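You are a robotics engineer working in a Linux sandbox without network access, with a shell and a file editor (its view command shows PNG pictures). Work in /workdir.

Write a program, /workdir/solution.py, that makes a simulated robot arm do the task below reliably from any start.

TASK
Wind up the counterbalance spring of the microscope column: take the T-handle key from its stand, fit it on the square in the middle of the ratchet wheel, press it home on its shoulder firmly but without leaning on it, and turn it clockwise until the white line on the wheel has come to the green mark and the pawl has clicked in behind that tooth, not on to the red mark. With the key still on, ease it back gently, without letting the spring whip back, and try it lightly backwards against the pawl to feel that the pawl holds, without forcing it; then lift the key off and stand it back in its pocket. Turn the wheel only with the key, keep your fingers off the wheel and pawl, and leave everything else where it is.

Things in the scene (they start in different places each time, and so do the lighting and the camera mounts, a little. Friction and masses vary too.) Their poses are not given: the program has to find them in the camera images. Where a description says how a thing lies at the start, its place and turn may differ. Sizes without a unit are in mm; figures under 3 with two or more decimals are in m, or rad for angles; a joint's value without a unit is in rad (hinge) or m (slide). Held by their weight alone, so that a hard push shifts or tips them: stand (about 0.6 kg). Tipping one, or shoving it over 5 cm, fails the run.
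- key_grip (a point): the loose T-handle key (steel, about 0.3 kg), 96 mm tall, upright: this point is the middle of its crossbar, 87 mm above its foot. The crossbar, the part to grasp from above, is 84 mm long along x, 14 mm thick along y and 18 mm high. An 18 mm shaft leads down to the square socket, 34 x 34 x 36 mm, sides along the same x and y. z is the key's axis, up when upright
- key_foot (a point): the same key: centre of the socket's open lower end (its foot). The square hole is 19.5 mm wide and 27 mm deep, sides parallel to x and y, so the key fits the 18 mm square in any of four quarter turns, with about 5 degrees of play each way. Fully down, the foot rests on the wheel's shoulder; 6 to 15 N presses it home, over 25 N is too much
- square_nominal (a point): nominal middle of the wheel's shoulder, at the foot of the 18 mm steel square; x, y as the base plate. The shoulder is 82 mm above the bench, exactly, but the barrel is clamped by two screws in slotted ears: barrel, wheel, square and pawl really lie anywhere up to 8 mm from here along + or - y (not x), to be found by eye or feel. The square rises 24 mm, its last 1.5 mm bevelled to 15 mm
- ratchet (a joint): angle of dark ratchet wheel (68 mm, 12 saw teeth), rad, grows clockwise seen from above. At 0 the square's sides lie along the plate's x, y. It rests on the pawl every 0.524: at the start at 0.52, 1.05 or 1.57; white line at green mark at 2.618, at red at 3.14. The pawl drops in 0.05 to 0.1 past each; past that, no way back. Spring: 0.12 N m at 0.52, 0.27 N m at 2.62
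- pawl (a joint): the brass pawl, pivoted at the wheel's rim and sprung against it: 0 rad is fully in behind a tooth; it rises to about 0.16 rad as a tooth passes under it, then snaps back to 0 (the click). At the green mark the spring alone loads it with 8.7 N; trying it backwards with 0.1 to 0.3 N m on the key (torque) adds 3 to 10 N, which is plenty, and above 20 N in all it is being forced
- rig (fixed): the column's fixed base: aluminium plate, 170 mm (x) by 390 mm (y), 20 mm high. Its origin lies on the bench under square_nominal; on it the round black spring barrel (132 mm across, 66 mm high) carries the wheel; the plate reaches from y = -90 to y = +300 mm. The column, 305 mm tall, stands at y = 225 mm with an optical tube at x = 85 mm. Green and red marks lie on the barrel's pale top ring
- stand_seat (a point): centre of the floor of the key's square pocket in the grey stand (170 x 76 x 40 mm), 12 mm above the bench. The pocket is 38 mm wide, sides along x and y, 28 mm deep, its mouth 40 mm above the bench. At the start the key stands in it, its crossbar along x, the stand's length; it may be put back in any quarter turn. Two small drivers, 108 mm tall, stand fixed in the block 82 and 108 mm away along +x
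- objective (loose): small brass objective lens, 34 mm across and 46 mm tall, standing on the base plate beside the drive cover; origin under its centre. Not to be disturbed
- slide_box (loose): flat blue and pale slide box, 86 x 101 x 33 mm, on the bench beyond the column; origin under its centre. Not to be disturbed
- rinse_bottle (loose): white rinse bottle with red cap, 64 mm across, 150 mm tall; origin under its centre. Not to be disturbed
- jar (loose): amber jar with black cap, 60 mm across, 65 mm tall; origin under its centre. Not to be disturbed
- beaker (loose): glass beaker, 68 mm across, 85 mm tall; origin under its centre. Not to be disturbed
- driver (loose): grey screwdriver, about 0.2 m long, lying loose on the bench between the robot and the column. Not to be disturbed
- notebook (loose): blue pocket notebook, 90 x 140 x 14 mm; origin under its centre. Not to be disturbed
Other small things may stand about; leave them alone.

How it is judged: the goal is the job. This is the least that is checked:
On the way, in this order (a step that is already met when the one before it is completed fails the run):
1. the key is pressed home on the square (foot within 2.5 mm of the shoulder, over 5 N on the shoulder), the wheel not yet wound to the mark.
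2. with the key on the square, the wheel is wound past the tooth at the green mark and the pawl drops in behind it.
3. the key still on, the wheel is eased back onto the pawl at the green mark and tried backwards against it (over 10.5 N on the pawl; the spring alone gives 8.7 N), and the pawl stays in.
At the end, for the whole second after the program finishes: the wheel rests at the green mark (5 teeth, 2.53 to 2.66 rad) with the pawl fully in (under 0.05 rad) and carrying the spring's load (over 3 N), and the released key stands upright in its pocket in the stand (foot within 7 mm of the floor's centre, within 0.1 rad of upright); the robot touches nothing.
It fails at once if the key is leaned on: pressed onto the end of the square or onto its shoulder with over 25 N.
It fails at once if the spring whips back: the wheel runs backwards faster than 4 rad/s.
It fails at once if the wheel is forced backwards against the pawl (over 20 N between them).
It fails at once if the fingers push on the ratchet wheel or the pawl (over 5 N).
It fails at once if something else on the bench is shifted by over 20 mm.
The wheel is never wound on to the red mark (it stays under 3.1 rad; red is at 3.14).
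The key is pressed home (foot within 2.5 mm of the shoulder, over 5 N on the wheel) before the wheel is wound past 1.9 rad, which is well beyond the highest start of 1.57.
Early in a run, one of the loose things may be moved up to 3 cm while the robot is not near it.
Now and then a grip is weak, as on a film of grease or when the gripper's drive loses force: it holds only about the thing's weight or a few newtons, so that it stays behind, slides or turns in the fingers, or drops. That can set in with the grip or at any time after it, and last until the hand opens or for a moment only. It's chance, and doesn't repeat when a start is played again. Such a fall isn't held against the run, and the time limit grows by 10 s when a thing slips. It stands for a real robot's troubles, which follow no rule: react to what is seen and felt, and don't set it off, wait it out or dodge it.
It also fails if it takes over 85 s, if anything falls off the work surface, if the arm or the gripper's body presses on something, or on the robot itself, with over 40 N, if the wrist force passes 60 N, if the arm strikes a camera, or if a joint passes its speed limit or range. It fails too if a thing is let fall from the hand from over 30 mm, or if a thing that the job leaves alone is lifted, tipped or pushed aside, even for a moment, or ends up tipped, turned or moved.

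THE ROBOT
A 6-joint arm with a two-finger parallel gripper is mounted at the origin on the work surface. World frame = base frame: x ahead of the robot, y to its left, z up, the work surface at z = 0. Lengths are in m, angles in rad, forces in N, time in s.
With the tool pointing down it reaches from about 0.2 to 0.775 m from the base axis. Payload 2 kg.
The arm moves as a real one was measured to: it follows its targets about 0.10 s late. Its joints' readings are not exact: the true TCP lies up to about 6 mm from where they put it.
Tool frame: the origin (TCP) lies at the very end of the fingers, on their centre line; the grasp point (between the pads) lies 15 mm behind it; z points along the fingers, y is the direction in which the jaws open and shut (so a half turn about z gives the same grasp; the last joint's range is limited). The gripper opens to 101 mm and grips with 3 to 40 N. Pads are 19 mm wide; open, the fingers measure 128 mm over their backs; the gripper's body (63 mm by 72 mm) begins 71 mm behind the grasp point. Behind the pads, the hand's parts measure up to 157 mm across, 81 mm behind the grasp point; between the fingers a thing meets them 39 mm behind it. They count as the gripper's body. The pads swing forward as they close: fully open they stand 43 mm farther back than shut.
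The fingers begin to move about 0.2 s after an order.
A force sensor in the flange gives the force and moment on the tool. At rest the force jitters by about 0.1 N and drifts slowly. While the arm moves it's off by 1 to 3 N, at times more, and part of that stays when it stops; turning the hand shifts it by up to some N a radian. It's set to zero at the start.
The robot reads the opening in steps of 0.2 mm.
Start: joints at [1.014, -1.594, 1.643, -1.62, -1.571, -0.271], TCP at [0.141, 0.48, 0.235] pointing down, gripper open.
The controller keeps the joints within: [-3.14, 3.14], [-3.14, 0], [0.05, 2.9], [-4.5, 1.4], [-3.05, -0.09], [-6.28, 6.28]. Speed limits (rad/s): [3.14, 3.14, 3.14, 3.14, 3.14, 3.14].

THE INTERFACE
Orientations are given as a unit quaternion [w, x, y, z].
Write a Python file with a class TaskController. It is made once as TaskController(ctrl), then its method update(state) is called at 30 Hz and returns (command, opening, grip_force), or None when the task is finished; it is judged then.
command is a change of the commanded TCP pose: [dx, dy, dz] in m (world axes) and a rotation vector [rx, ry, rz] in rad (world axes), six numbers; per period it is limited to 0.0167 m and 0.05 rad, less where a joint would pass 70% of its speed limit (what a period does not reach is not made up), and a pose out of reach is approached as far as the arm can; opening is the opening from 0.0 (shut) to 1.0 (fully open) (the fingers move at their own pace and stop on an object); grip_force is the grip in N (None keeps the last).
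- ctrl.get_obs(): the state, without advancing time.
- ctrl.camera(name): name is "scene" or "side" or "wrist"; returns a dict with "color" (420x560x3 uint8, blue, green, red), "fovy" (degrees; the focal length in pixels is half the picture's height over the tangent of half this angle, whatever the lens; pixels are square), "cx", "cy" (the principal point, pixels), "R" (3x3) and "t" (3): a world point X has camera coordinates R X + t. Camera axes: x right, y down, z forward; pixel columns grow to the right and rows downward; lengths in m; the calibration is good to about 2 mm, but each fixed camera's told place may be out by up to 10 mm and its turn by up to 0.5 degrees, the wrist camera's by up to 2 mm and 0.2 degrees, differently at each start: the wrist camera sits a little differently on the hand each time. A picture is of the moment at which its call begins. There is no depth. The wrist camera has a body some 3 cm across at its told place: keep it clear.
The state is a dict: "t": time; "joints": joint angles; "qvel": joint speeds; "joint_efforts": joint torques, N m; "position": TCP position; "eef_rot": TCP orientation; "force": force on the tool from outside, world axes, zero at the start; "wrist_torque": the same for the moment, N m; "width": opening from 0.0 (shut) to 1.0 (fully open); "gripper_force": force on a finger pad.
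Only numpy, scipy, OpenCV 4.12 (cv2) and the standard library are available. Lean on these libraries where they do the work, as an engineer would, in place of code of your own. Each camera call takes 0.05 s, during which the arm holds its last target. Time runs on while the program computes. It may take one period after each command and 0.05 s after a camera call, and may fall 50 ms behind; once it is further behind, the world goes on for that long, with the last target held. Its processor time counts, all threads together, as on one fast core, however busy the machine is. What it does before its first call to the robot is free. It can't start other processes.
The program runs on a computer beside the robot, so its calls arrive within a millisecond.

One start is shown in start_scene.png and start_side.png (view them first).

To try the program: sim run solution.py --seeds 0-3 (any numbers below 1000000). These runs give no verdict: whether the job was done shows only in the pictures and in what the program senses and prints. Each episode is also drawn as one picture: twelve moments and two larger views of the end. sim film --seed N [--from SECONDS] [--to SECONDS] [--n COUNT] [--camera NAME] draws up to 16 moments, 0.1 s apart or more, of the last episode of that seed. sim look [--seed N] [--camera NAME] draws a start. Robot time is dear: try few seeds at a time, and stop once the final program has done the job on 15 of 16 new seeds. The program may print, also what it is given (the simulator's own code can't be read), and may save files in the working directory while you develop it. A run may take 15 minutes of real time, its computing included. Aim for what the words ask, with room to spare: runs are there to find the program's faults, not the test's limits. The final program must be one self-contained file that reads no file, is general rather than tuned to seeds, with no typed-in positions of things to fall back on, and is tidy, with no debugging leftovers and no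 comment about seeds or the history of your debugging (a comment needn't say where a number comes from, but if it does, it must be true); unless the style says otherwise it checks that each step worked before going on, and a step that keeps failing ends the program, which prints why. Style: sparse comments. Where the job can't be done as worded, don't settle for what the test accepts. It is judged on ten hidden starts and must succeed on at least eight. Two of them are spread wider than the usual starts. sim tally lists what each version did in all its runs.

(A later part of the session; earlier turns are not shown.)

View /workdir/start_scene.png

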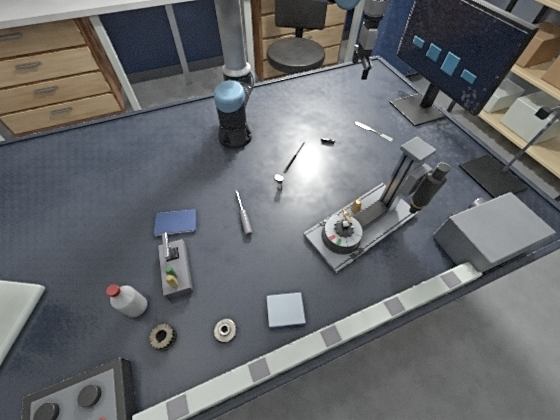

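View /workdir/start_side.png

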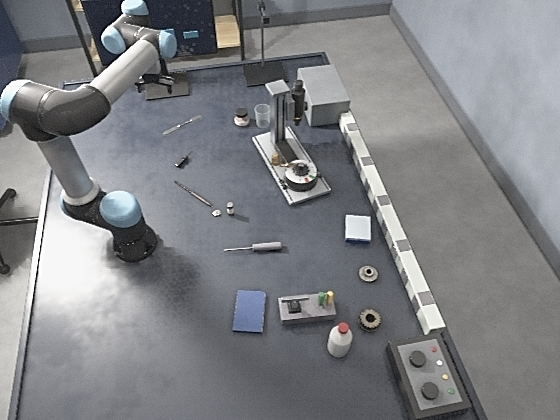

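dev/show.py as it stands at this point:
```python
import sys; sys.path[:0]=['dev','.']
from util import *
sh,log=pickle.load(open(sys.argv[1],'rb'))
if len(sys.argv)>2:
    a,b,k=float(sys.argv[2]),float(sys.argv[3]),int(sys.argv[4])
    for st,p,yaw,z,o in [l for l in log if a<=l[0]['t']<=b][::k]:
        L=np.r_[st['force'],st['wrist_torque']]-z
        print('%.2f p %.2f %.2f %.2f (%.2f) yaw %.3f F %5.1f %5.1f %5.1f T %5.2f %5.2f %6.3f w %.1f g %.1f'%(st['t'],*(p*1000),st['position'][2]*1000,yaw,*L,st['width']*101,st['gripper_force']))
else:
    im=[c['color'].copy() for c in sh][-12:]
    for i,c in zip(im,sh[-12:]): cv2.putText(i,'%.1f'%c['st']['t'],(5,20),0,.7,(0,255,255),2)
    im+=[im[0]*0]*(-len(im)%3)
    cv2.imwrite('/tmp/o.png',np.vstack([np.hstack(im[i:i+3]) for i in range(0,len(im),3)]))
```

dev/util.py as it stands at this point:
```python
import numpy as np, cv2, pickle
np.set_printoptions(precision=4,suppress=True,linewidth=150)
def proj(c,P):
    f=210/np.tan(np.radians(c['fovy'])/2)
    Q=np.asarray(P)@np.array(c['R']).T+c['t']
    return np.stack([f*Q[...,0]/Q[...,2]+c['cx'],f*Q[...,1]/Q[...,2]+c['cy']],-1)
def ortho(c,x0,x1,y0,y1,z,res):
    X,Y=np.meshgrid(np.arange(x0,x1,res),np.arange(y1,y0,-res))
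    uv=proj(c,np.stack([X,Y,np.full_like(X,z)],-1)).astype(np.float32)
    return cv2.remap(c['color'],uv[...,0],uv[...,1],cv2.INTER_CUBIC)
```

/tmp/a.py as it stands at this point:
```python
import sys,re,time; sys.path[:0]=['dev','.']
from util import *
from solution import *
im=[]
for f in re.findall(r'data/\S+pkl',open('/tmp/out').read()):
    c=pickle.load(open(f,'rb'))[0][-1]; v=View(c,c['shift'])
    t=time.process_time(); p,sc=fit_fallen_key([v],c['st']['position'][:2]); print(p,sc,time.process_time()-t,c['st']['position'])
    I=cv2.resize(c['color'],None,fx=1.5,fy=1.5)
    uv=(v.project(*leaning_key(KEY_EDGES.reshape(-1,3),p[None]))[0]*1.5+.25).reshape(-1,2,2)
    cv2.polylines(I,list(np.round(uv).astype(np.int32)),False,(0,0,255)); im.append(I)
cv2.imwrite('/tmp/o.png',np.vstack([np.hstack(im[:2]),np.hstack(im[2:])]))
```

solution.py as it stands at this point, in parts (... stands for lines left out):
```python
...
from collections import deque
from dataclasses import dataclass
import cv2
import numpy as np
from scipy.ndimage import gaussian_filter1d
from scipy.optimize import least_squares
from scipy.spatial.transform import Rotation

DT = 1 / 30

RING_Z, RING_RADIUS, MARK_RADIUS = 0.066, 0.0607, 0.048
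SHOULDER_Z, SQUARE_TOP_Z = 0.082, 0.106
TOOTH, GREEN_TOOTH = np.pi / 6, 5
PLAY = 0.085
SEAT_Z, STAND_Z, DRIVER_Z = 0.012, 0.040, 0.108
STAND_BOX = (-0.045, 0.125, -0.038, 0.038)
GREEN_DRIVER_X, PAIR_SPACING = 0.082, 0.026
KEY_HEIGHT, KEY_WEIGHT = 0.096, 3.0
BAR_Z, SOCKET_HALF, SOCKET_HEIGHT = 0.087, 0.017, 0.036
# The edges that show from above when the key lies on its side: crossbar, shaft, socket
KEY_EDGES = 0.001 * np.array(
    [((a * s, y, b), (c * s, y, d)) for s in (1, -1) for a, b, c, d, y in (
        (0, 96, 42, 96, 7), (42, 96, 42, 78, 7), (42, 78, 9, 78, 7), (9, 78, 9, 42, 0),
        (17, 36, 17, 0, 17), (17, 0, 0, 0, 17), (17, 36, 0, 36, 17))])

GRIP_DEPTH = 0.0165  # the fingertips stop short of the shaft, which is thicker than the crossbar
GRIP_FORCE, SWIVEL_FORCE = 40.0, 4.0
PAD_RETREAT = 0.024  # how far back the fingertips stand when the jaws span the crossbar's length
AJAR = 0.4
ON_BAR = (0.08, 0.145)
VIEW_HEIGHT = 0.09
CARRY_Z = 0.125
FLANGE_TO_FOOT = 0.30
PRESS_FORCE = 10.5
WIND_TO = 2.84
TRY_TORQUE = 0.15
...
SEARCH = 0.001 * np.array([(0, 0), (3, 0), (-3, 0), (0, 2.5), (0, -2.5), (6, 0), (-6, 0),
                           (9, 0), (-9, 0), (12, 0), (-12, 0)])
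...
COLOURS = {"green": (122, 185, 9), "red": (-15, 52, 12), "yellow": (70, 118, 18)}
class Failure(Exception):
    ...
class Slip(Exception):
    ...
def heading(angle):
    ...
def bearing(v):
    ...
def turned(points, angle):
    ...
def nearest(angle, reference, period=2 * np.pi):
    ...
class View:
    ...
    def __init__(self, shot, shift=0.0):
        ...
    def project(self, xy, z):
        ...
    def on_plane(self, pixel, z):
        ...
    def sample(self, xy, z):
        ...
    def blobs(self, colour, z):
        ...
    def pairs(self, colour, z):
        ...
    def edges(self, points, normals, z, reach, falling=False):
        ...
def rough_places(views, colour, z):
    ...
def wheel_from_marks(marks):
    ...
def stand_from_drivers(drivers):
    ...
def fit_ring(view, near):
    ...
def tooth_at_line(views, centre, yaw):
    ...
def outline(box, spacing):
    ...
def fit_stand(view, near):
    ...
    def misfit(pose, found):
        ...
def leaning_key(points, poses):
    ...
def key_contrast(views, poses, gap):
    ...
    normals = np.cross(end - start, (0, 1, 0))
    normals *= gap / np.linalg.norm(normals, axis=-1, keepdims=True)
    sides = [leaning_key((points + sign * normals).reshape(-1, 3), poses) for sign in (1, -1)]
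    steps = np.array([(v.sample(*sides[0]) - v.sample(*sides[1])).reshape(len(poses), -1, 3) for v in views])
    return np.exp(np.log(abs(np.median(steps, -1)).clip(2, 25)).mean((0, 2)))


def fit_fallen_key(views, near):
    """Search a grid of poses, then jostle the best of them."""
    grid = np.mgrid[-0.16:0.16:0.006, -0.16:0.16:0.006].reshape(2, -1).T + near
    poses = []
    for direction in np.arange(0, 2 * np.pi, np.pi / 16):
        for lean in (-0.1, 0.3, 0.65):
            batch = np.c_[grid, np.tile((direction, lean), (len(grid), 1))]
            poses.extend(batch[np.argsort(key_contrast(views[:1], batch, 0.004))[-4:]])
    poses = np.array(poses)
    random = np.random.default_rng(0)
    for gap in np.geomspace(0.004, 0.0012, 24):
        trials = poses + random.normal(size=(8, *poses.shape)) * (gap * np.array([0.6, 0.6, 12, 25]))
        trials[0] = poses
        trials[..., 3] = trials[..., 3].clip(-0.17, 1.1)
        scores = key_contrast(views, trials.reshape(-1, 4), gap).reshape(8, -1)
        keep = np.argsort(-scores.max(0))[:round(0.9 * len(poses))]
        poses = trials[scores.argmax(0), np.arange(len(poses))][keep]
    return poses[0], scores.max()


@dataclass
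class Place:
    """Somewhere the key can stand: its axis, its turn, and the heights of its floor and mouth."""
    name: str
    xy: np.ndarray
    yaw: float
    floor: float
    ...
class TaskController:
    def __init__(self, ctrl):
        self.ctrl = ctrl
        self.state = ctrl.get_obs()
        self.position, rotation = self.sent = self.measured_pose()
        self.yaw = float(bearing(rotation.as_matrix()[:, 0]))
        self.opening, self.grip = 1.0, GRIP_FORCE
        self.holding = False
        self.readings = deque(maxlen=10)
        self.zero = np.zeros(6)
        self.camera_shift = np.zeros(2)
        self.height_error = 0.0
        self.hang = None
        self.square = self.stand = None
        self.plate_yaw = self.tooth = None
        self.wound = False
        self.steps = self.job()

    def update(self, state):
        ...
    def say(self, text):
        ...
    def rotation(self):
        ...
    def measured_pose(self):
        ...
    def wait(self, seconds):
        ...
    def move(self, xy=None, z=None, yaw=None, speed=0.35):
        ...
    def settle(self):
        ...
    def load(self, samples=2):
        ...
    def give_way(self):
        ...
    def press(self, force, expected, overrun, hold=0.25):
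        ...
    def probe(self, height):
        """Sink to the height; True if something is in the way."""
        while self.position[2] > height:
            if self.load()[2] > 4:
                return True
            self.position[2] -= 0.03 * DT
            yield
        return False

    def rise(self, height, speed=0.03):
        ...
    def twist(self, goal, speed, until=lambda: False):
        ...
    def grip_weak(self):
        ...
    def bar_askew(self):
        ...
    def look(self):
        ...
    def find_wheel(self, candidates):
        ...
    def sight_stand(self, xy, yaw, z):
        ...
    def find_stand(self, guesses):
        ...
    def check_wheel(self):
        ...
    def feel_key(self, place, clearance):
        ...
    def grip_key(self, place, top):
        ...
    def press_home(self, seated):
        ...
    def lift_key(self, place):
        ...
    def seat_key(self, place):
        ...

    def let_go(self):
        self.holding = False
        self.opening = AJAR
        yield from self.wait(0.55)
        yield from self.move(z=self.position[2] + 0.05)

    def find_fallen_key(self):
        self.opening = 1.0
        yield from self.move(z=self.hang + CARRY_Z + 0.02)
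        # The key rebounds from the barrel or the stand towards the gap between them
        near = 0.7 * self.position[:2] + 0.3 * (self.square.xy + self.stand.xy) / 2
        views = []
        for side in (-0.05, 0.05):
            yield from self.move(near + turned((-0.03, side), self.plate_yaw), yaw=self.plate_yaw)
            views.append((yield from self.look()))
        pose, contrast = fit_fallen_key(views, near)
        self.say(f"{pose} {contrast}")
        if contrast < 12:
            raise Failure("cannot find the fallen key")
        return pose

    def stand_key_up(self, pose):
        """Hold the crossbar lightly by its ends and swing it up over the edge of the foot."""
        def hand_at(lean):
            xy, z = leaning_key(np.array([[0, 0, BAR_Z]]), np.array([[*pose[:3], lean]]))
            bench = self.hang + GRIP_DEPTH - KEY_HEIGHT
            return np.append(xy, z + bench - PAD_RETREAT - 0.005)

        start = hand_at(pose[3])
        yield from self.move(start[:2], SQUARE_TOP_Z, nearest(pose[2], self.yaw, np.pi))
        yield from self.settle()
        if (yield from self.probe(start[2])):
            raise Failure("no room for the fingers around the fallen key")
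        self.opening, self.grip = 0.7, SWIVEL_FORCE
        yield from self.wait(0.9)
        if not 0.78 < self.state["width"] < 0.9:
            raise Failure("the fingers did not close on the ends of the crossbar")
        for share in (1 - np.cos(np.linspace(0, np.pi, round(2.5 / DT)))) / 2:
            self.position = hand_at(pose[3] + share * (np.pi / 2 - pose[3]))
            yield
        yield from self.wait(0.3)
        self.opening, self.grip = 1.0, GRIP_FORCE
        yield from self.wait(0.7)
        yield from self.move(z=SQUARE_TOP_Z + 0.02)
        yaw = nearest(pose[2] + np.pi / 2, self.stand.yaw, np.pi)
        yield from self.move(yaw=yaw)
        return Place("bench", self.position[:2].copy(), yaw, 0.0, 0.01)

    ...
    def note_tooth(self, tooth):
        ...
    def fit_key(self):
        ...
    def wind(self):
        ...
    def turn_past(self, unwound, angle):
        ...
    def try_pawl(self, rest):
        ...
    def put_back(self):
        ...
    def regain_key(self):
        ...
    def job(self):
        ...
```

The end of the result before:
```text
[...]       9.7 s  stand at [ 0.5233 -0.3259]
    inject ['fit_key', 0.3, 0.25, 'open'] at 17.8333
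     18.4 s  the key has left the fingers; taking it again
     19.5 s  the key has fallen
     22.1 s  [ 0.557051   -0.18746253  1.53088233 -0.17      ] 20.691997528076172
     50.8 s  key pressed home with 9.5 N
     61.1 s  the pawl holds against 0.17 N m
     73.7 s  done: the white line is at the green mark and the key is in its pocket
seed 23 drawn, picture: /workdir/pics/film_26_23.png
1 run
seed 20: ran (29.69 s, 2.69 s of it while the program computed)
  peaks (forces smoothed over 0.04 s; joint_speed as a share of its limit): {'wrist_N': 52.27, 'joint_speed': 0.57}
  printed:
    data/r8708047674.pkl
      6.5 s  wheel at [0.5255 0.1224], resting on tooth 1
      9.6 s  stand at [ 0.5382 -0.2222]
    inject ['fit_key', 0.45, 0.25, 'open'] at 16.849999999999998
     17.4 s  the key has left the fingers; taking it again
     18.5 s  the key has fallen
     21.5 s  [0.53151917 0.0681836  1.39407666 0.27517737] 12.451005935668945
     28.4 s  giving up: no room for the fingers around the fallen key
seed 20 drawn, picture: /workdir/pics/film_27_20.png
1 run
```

```bash
cd /workdir; sim film --seed 23 --from 26 --to 42 --n 12 --camera wrist; sim film --seed 20 --from 17 --to 29 --n 8 --camera wrist; python3 dev/show.py data/r8646864293.pkl 24 46 9;  python3 dev/show.py data/r8708047674.pkl 27.8 46 1
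```

```text
picture: /workdir/pics/part_0_23.png
picture: /workdir/pics/part_1_20.png
24.90 p 551.26 -59.92 228.33 (228.44) yaw -0.259 F  -0.1  -0.0   0.1 T -0.01 -0.00  0.004 w 100.9 g 0.0
25.20 p 552.56 -65.39 211.18 (222.40) yaw -0.449 F  -0.3   0.5   0.8 T  0.04 -0.01  0.000 w 100.9 g 0.0
25.50 p 555.43 -77.38 173.55 (189.37) yaw -0.864 F  -1.9  -0.2   0.9 T  0.03 -0.03 -0.023 w 100.9 g 0.0
25.80 p 558.33 -89.49 135.56 (151.37) yaw -1.284 F  -4.4   0.8   0.3 T  0.02 -0.05 -0.066 w 100.9 g 0.0
26.10 p 560.45 -98.34 107.79 (115.86) yaw -1.591 F  -5.9   1.2  -0.3 T -0.02 -0.06 -0.115 w 100.9 g 0.0
26.40 p 560.59 -98.91 106.00 (106.02) yaw -1.611 F  -4.3   1.7   0.5 T  0.00 -0.04 -0.148 w 100.9 g 0.0
26.70 p 560.59 -98.91 104.00 (105.98) yaw -1.611 F   0.2  -0.1   0.3 T  0.01  0.00  0.002 w 100.9 g 0.0
27.00 p 560.59 -98.91 95.00 (98.74) yaw -1.611 F  -0.5   0.8  -0.7 T -0.00  0.03  0.029 w 100.9 g 0.0
27.30 p 560.59 -98.91 86.00 (89.75) yaw -1.611 F   0.3   0.7   0.3 T -0.02 -0.00  0.022 w 100.9 g 0.0
27.60 p 560.59 -98.91 77.00 (80.74) yaw -1.611 F   0.1   0.5  -0.5 T  0.00  0.01  0.013 w 100.9 g 0.0
27.90 p 560.59 -98.91 68.00 (71.74) yaw -1.611 F   0.3   0.5  -0.9 T -0.00  0.02  0.013 w 100.9 g 0.0
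28.20 p 560.59 -98.91 59.00 (62.74) yaw -1.611 F   0.6   0.3  -0.3 T  0.01  0.01  0.008 w 100.9 g 0.0
28.50 p 560.59 -98.91 50.00 (53.75) yaw -1.611 F  -0.1   0.5  -0.5 T -0.00  0.01  0.005 w 100.9 g 0.0
28.80 p 560.59 -98.91 41.00 (44.74) yaw -1.611 F   0.1   0.2  -0.6 T  0.01  0.03  0.005 w 100.9 g 0.0
29.10 p 560.59 -98.91 32.00 (35.74) yaw -1.611 F   0.5   0.8  -0.0 T -0.00  0.01  0.030 w 100.9 g 0.0
29.40 p 560.59 -98.91 23.00 (26.75) yaw -1.611 F  -0.4   0.4   0.3 T -0.01 -0.02  0.011 w 100.9 g 0.0
29.70 p 560.59 -98.91 14.00 (17.74) yaw -1.611 F   0.5   0.4  -1.0 T -0.01  0.02  0.011 w 100.9 g 0.0
30.00 p 560.59 -98.91 5.00 (8.75) yaw -1.611 F  -0.7  -0.5  -0.2 T -0.01 -0.00 -0.004 w 100.9 g 0.0
30.30 p 560.59 -98.91 -4.00 (-0.26) yaw -1.611 F   0.7   0.7  -0.4 T -0.00  0.03  0.019 w 100.9 g 0.0
30.60 p 560.59 -98.91 -13.00 (-9.26) yaw -1.611 F  -0.1   0.5   0.3 T  0.00 -0.00  0.024 w 100.9 g 0.0
30.90 p 560.59 -98.91 -17.00 (-16.84) yaw -1.611 F  -0.4   0.6  -0.0 T -0.01 -0.01  0.027 w 100.9 g 0.0
31.20 p 560.59 -98.91 -17.00 (-16.95) yaw -1.611 F  -0.5   0.9   1.8 T  0.07  0.23 -0.014 w 83.9 g 8.5
31.50 p 560.59 -98.91 -17.00 (-16.95) yaw -1.611 F   0.0   0.9   1.3 T  0.03  0.17 -0.018 w 83.9 g 8.6
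31.80 p 560.59 -98.94 -16.27 (-16.88) yaw -1.611 F   0.2   0.2  -0.6 T -0.04 -0.04  0.010 w 83.9 g 8.4
32.10 p 560.55 -99.91 -10.15 (-13.52) yaw -1.611 F  -0.1  -0.4  -2.8 T -0.07 -0.02 -0.003 w 83.9 g 8.2
32.40 p 560.34 -105.07 7.48 (-1.40) yaw -1.611 F   0.2   0.2  -3.4 T  0.06  0.01  0.014 w 83.9 g 8.6
32.70 p 559.81 -118.26 30.27 (20.56) yaw -1.611 F   0.1   0.9  -3.3 T  0.06 -0.02  0.025 w 83.9 g 8.4
33.00 p 558.95 -139.90 49.72 (42.19) yaw -1.611 F   0.9   0.8  -2.4 T  0.21 -0.09  0.022 w 83.9 g 8.3
33.30 p 557.94 -165.30 60.77 (57.13) yaw -1.611 F   0.5   1.2  -1.5 T  0.32 -0.18  0.036 w 83.9 g 8.2
33.60 p 557.05 -187.44 63.59 (63.22) yaw -1.611 F   2.1   1.8   1.4 T  0.23 -0.27  0.033 w 83.9 g 8.2
33.90 p 556.51 -201.12 62.53 (63.37) yaw -1.611 F   1.0   0.6   1.6 T  0.03 -0.42  0.017 w 83.9 g 8.4
34.20 p 556.37 -204.45 61.94 (62.36) yaw -1.611 F   1.4   0.2   2.6 T -0.07 -0.44  0.006 w 83.9 g 8.5
34.50 p 556.37 -204.45 61.94 (62.90) yaw -1.611 F  -1.7  -0.4  10.5 T -0.29  1.01  0.139 w 82.8 g 51.9
34.80 p 556.37 -204.45 61.94 (61.98) yaw -1.611 F  -0.1   0.8  -0.8 T -0.01  0.02  0.024 w 95.4 g 0.0
35.10 p 556.37 -204.45 61.94 (61.94) yaw -1.611 F   0.3   0.5  -0.6 T -0.00  0.02  0.002 w 100.9 g 0.0
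35.40 p 556.37 -204.45 80.24 (65.53) yaw -1.611 F   0.2   0.3  -2.4 T  0.00  0.04  0.001 w 100.9 g 0.0
35.70 p 556.37 -204.45 125.04 (113.72) yaw -1.611 F   0.6   0.2   0.3 T -0.01  0.03  0.009 w 100.9 g 0.0
36.00 p 556.37 -204.45 126.00 (126.00) yaw -1.576 F   0.2   0.1  -2.0 T -0.00  0.07  0.007 w 100.9 g 0.0
36.30 p 556.37 -204.45 126.00 (126.00) yaw -1.241 F   1.4  -0.3  -1.0 T -0.00  0.04  0.039 w 100.9 g 0.0
36.60 p 556.37 -204.45 126.00 (126.00) yaw -0.825 F   2.2  -1.2  -1.3 T -0.01  0.05  0.081 w 100.9 g 0.0
36.90 p 556.37 -204.45 126.00 (126.00) yaw -0.410 F   3.7  -1.2  -1.0 T -0.00  0.04  0.136 w 100.9 g 0.0
37.20 p 556.37 -204.45 126.00 (126.00) yaw -0.074 F   5.2  -1.4  -0.7 T -0.01  0.04  0.155 w 100.9 g 0.0
37.50 p 556.37 -204.45 122.23 (125.94) yaw -0.040 F   5.5  -1.1  -0.2 T -0.00  0.05  0.161 w 100.9 g 0.0
37.80 p 556.37 -204.45 111.94 (112.31) yaw -0.040 F   5.0  -0.9  -0.5 T  0.01  0.05  0.172 w 100.9 g 0.0
38.10 p 556.37 -204.45 111.94 (111.93) yaw -0.040 F   5.6  -1.5  -0.7 T  0.01  0.04  0.165 w 84.8 g 0.0
38.40 p 556.37 -204.45 111.94 (111.93) yaw -0.040 F   5.5  -1.7  -0.8 T  0.01  0.04  0.159 w 38.8 g 0.0
38.70 p 556.37 -204.45 111.94 (111.93) yaw -0.040 F   5.4  -1.3  -0.6 T  0.00  0.04  0.168 w 0.9 g 0.0
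39.00 p 556.37 -204.45 109.94 (111.38) yaw -0.040 F   0.2  -0.1   0.4 T  0.00 -0.00 -0.001 w -0.0 g 0.0
39.30 p 556.37 -204.45 106.34 (107.84) yaw -0.040 F  -0.9   0.9   0.6 T  0.01  0.00  0.021 w -0.0 g 0.0
39.60 p 556.37 -204.45 102.74 (104.24) yaw -0.040 F  -0.6   0.9   0.9 T  0.03 -0.01  0.024 w -0.0 g 0.0
39.90 p 556.37 -204.45 100.64 (101.52) yaw -0.040 F  -0.5  -0.1   0.1 T  0.01  0.00  0.011 w -0.0 g 0.0
40.20 p 556.34 -204.44 99.02 (99.79) yaw -0.040 F  -1.4   1.0   8.1 T  0.28  0.42  0.001 w 0.0 g 4.0
40.50 p 556.37 -204.45 101.78 (101.17) yaw -0.040 F  -0.1  -0.0   0.8 T  0.00  0.01  0.009 w 3.0 g 0.0
40.80 p 556.37 -204.45 101.61 (101.77) yaw -0.040 F  -0.1  -0.0   0.4 T  0.01 -0.00 -0.002 w 40.0 g 0.0
41.10 p 556.37 -204.45 92.53 (98.04) yaw -0.040 F  -0.3   0.6   0.8 T  0.01 -0.00  0.002 w 40.3 g 0.0
41.40 p 556.37 -204.45 83.44 (85.46) yaw -0.040 F  -0.6   0.6   0.5 T  0.02 -0.00  0.004 w 40.3 g 0.0
41.70 p 556.37 -204.45 83.28 (83.28) yaw -0.040 F  -0.5   0.4   0.9 T  0.02 -0.00  0.014 w 40.3 g 0.0
42.00 p 556.37 -204.45 83.28 (83.28) yaw -0.040 F   0.1   0.1  -0.2 T -0.00 -0.00  0.012 w 40.3 g 0.0
42.30 p 556.37 -204.45 83.28 (83.27) yaw -0.040 F   0.1  -0.1   0.2 T  0.00 -0.01 -0.007 w 16.3 g 0.0
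42.60 p 556.28 -204.29 83.14 (83.57) yaw -0.040 F  -0.8   2.0   8.2 T  0.54  0.35 -0.028 w 12.3 g 35.6
42.90 p 556.10 -203.96 82.93 (83.50) yaw -0.040 F  -1.1   1.9   9.4 T  0.42  0.26 -0.012 w 12.3 g 35.8
43.20 p 556.01 -203.78 86.85 (83.76) yaw -0.040 F  -0.0  -0.1  -0.7 T  0.10  0.07  0.003 w 12.3 g 34.9
43.50 p 556.01 -203.78 94.47 (92.17) yaw -0.040 F   0.4  -0.4  -0.6 T -0.05 -0.02  0.003 w 12.3 g 34.9
43.80 p 556.01 -203.78 150.94 (116.25) yaw -0.040 F   0.0  -2.2  -2.5 T -0.03 -0.01  0.001 w 12.3 g 34.9
44.10 p 556.01 -203.78 207.41 (194.70) yaw -0.040 F  -0.4  -0.8   1.8 T -0.02  0.00 -0.012 w 12.3 g 34.9
44.40 p 557.55 -195.52 208.44 (208.12) yaw -0.031 F  -0.1  -1.1  -1.1 T -0.17  0.02 -0.003 w 12.3 g 34.9
44.70 p 572.69 -114.65 208.44 (208.07) yaw 0.054 F   0.0  -1.3  -0.4 T -0.19  0.02  0.006 w 12.3 g 35.0
45.00 p 591.46 -14.38 208.44 (208.18) yaw 0.160 F   1.1  -1.8  -0.6 T -0.01 -0.01  0.004 w 12.3 g 35.0
45.30 p 607.78 72.75 208.44 (208.19) yaw 0.252 F   0.8   0.7  -0.1 T  0.17 -0.05  0.009 w 12.3 g 35.0
45.60 p 610.23 85.89 208.44 (208.08) yaw 0.266 F   0.8   0.5  -0.6 T  0.08 -0.03  0.020 w 12.3 g 34.9
45.90 p 610.23 85.89 208.44 (208.12) yaw 0.266 F   0.6   0.3  -1.2 T -0.03 -0.01  0.008 w 12.3 g 34.9
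27.82 p 545.43 146.06 52.00 (55.74) yaw 1.394 F   0.1   1.3   0.4 T  0.01 -0.01  0.020 w 100.9 g 0.0
27.86 p 545.43 146.06 51.00 (54.74) yaw 1.394 F  -0.0   0.8   0.3 T  0.02 -0.00  0.025 w 100.9 g 0.0
27.89 p 545.43 146.06 50.00 (53.75) yaw 1.394 F   0.2   0.7  -0.3 T  0.01 -0.01  0.011 w 100.9 g 0.0
27.93 p 545.43 146.06 49.00 (52.74) yaw 1.394 F   0.0   0.1  -0.4 T  0.01 -0.01  0.007 w 100.9 g 0.0
27.96 p 545.43 146.06 48.00 (51.74) yaw 1.394 F  -0.5  -0.0   0.1 T  0.00 -0.01  0.006 w 100.9 g 0.0
27.99 p 545.43 146.06 47.00 (50.75) yaw 1.394 F  -0.1   0.4  -0.8 T  0.02  0.01  0.014 w 100.9 g 0.0
28.02 p 545.43 146.06 46.00 (49.75) yaw 1.394 F   0.6   0.4   0.3 T -0.00 -0.01  0.017 w 100.9 g 0.0
28.06 p 545.43 146.06 45.00 (48.75) yaw 1.394 F   0.4   0.6  -0.1 T  0.01 -0.00  0.017 w 100.9 g 0.0
28.09 p 545.43 146.06 44.00 (47.75) yaw 1.394 F   0.5   0.3   0.4 T  0.00 -0.02  0.007 w 100.9 g 0.0
28.12 p 545.43 146.06 43.00 (46.75) yaw 1.394 F   0.8  -0.2   0.1 T  0.00 -0.00  0.009 w 100.9 g 0.0
28.16 p 545.43 146.06 42.00 (45.75) yaw 1.394 F   0.2   0.4   0.6 T  0.01 -0.01  0.018 w 100.9 g 0.0
28.19 p 545.43 146.06 41.00 (44.75) yaw 1.394 F   0.3   0.2   0.5 T  0.01 -0.01  0.012 w 100.9 g 0.0
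28.23 p 545.43 146.06 40.00 (43.74) yaw 1.394 F   0.5   0.7   0.1 T  0.01 -0.01  0.024 w 100.9 g 0.0
28.26 p 545.43 146.06 39.00 (42.74) yaw 1.394 F   0.6   0.5   0.6 T  0.01 -0.00  0.022 w 100.9 g 0.0
28.29 p 545.43 146.06 38.00 (41.74) yaw 1.394 F   0.4   0.5   0.1 T  0.00 -0.00  0.002 w 100.9 g 0.0
28.32 p 545.43 146.06 37.00 (40.74) yaw 1.394 F   0.8  -0.2   0.6 T -0.00 -0.03  0.004 w 100.9 g 0.0
28.36 p 545.43 146.06 36.00 (39.74) yaw 1.394 F   1.0   0.2   0.4 T  0.01 -0.03  0.020 w 100.9 g 0.0
28.39 p 545.43 146.06 36.00 (39.07) yaw 1.394 F  -4.3  -0.5  28.9 T  0.06  2.93  0.147 w 100.9 g 13.9
```

View /workdir/pics/part_0_23.png

View /workdir/pics/part_1_20.png

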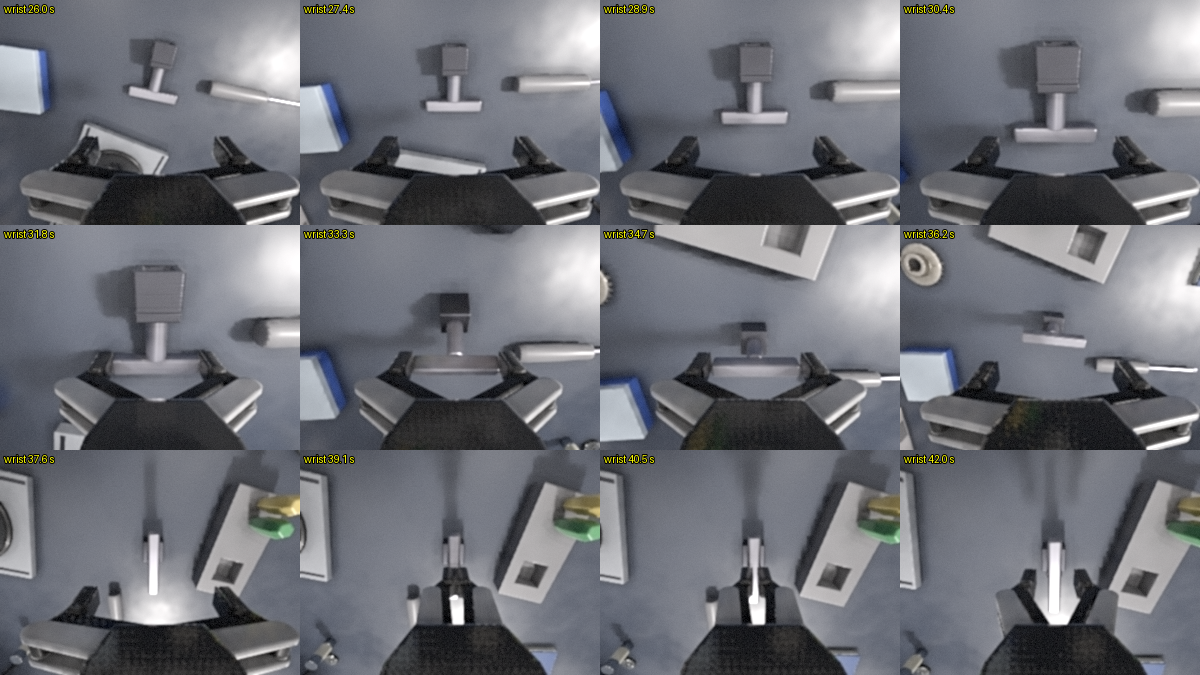

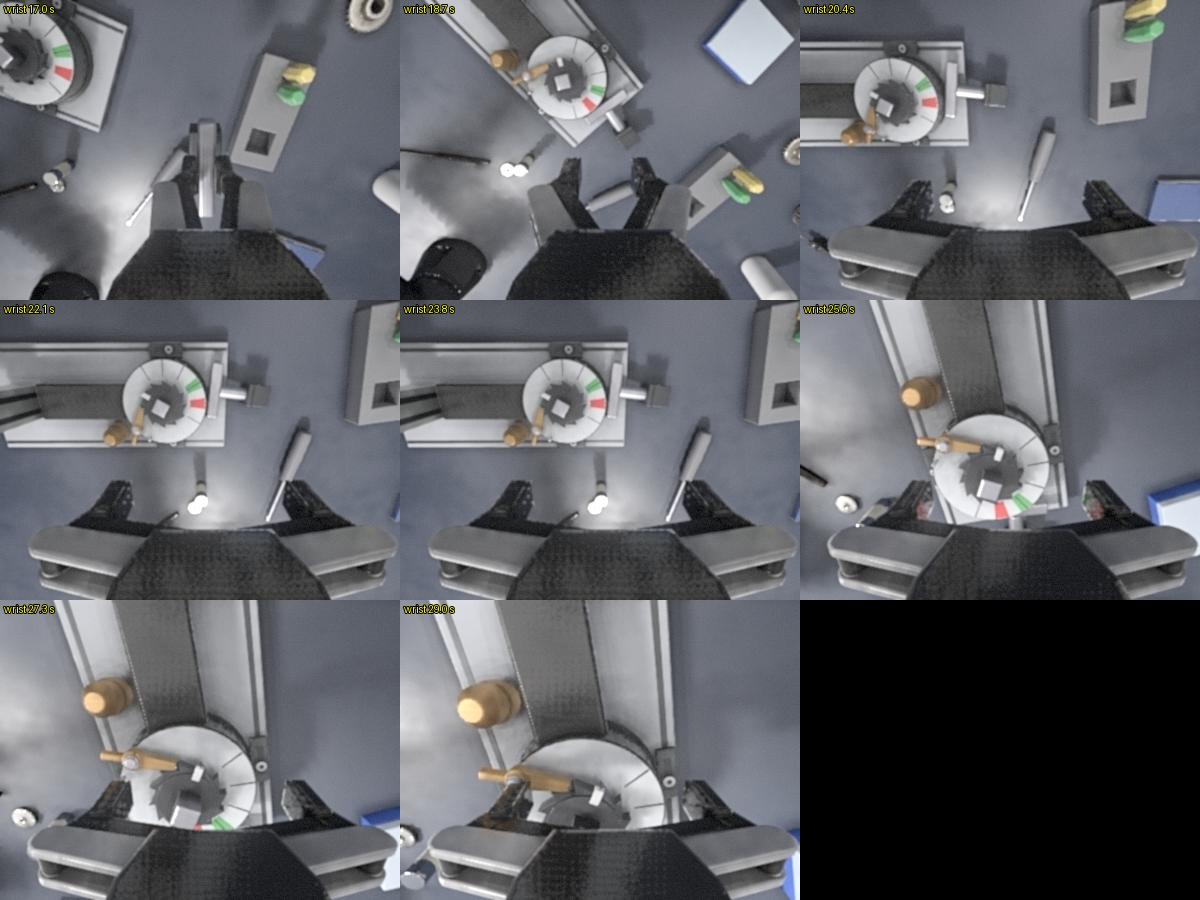

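```bash
cd /workdir; python3 - <<'E'
s=open('solution.py').read()
a=s.index('def fit_fallen_key');b=s.index('@dataclass')
s=s[:a]+'''def fit_fallen_key(views, near, possible):
    """Search a grid of poses, then jostle the best of them."""
    grid = np.mgrid[-0.16:0.16:0.006, -0.16:0.16:0.006].reshape(2, -1).T + near
    poses = []
    for direction in np.arange(0, 2 * np.pi, np.pi / 16):
        for lean in (-0.1, 0.3, 0.65):
            batch = np.c_[grid, np.tile((direction, lean), (len(grid), 1))]
            batch = batch[possible(batch)]
            poses.extend(batch[np.argsort(key_contrast(views[:1], batch, 0.004))[-4:]])
    poses = np.array(poses)
    random = np.random.default_rng(0)
    for gap in np.geomspace(0.004, 0.0012, 24):
        trials = poses + random.normal(size=(8, *poses.shape)) * (gap * np.array([0.6, 0.6, 12, 25]))
        trials[0] = poses
        trials[..., 3] = trials[..., 3].clip(-0.17, 1.1)
        flat = trials.reshape(-1, 4)
        scores = (key_contrast(views, flat, gap) * possible(flat)).reshape(8, -1)
        keep = np.argsort(-scores.max(0))[:round(0.9 * len(poses))]
        poses = trials[scores.argmax(0), np.arange(len(poses))][keep]
    return poses[0], scores.max()


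def inside(points, box, origin, yaw):
    x, y = turned(points - origin, -yaw).T
    return (box[0] < x) & (x < box[1]) & (box[2] < y) & (y < box[3])


'''+s[b:]
s=s.replace('''    def find_fallen_key(self):''','''    def within_reach(self, poses):
        """Fallen keys that have their foot on the bench and their crossbar clear of the wheel."""
        bars = leaning_key(BAR_MIDDLE, poses)[0][:, 0]
        return (~inside(poses[:, :2], PLATE_BOX, self.square.xy, self.plate_yaw)
                & ~inside(poses[:, :2], STAND_BOX, self.stand.xy, self.stand.yaw)
                & (np.linalg.norm(bars - self.square.xy, axis=1) > RING_RADIUS + 0.005))

    def find_fallen_key(self):''')
s=s.replace('fit_fallen_key(views, near)\n','fit_fallen_key(views, near, self.within_reach)\n')
s=s.replace('leaning_key(np.array([[0, 0, BAR_Z]]),','leaning_key(BAR_MIDDLE,')
s=s.replace('BAR_Z, SOCKET_HALF, SOCKET_HEIGHT = 0.087, 0.017, 0.036','SOCKET_HALF, SOCKET_HEIGHT = 0.017, 0.036\nBAR_MIDDLE = np.array([[0.0, 0.0, 0.087]])')
s=s.replace('PLAY = 0.085\n','PLAY = 0.085\nPLATE_BOX = (-0.085, 0.085, -0.082, 0.300)\n')
s=s.replace('SWIVEL_FORCE = 40.0, 4.0','SWIVEL_FORCE = 40.0, 3.0')
s=s.replace('''        self.opening, self.grip = 1.0, GRIP_FORCE
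        yield from self.wait(0.7)
''','''        self.opening = 1.0
        yield from self.wait(0.7)
        self.grip = GRIP_FORCE
''')
s=s.replace('''            if self.load()[2] > 4:
                return True
            self.position[2] -= 0.03 * DT''','''            if self.load(1)[2] > 3.5:
                yield from self.rise(self.position[2] + 0.02, 0.06)
                return True
            self.position[2] -= 0.015 * DT''')
s=s.replace('''        yield from self.move(start[:2], SQUARE_TOP_Z, nearest(pose[2], self.yaw, np.pi))
''','''        yield from self.move(start[:2], SQUARE_TOP_Z, nearest(pose[2], self.yaw, np.pi))
        yield from self.move(z=DRIVER_Z - OPEN_RETREAT + 0.01)
''')
s=s.replace("PAD_RETREAT = 0.024  # how far back the fingertips stand when the jaws span the crossbar's length","# How far back the fingertips stand when wide open, and when they span the crossbar's length\nOPEN_RETREAT, SPAN_RETREAT = 0.043, 0.024").replace('PAD_RETREAT','SPAN_RETREAT')
open('solution.py','w').write(s)
E
cat > /tmp/a.py <<'E'
import sys,re,time; sys.path[:0]=['dev','.']
from util import *
from solution import *
im=[]
fs=[(f,[-1]) for f in re.findall(r'data/\S+pkl',open('/tmp/out').read())]+[('data/r8708047674.pkl',[6,7]),('data/r8646864293.pkl',[6,7])]
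for f,ks in fs:
    sh=pickle.load(open(f,'rb'))[0]
    o=TaskController.__new__(TaskController)
    r=fit_ring(View(sh[3]),sh[3]['st']['position'][:2]); o.square=Place('',r[0],0,0,0); o.plate_yaw=r[2]
    o.stand=Place('',*fit_stand(View(sh[5],sh[5]['shift']),sh[5]['st']['position'][:2]),0,0)
    vs=[View(sh[k],sh[k]['shift']) for k in ks]; c=sh[ks[0]]; v=vs[0]
    t=time.process_time(); p,sc=fit_fallen_key(vs,np.mean([sh[k]['st']['position'][:2] for k in ks],0),o.within_reach); print(p,sc,time.process_time()-t)
    def ex(b): return o.within_reach(b)&(np.linalg.norm(leaning_key(BAR_MIDDLE*.6,b)[0][:,0]-leaning_key(BAR_MIDDLE*.6,p[None])[0][0,0],axis=1)>.06)
    print('  best elsewhere',fit_fallen_key(vs,c['st']['position'][:2],ex)[1])
    I=c['color'].copy()
    uv=(v.project(*leaning_key(KEY_EDGES.reshape(-1,3),p[None]))[0]).reshape(-1,2,2)
    cv2.polylines(I,list(np.round(uv).astype(np.int32)),False,(0,0,255)); im.append(I)
cv2.imwrite('/tmp/o.png',np.vstack([np.hstack(im[:3]),np.hstack(im[3:])]))
E
python3 /tmp/a.py
```

View /tmp/o.png

```text
[ 0.5306 -0.0394  1.4717  0.0615] 16.301355 1.588926763
  best elsewhere 9.915422
[ 0.5834 -0.1361  5.5943  0.5711] 24.004093 1.1948020579999996
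  best elsewhere 13.347102
[ 0.5977 -0.0889  3.7543 -0.1328] 25.0 1.2429658569999997
  best elsewhere 9.394345
[ 0.5493 -0.1821  1.4298 -0.17  ] 19.839033 2.396653744
  best elsewhere 10.47029
[ 0.5291 -0.0397  1.4578  0.0719] 14.667835 1.9327159959999989
  best elsewhere 7.7861147
[ 0.5578 -0.1874  1.5365 -0.17  ] 20.77646 2.2899927799999986
  best elsewhere 7.9371586
```

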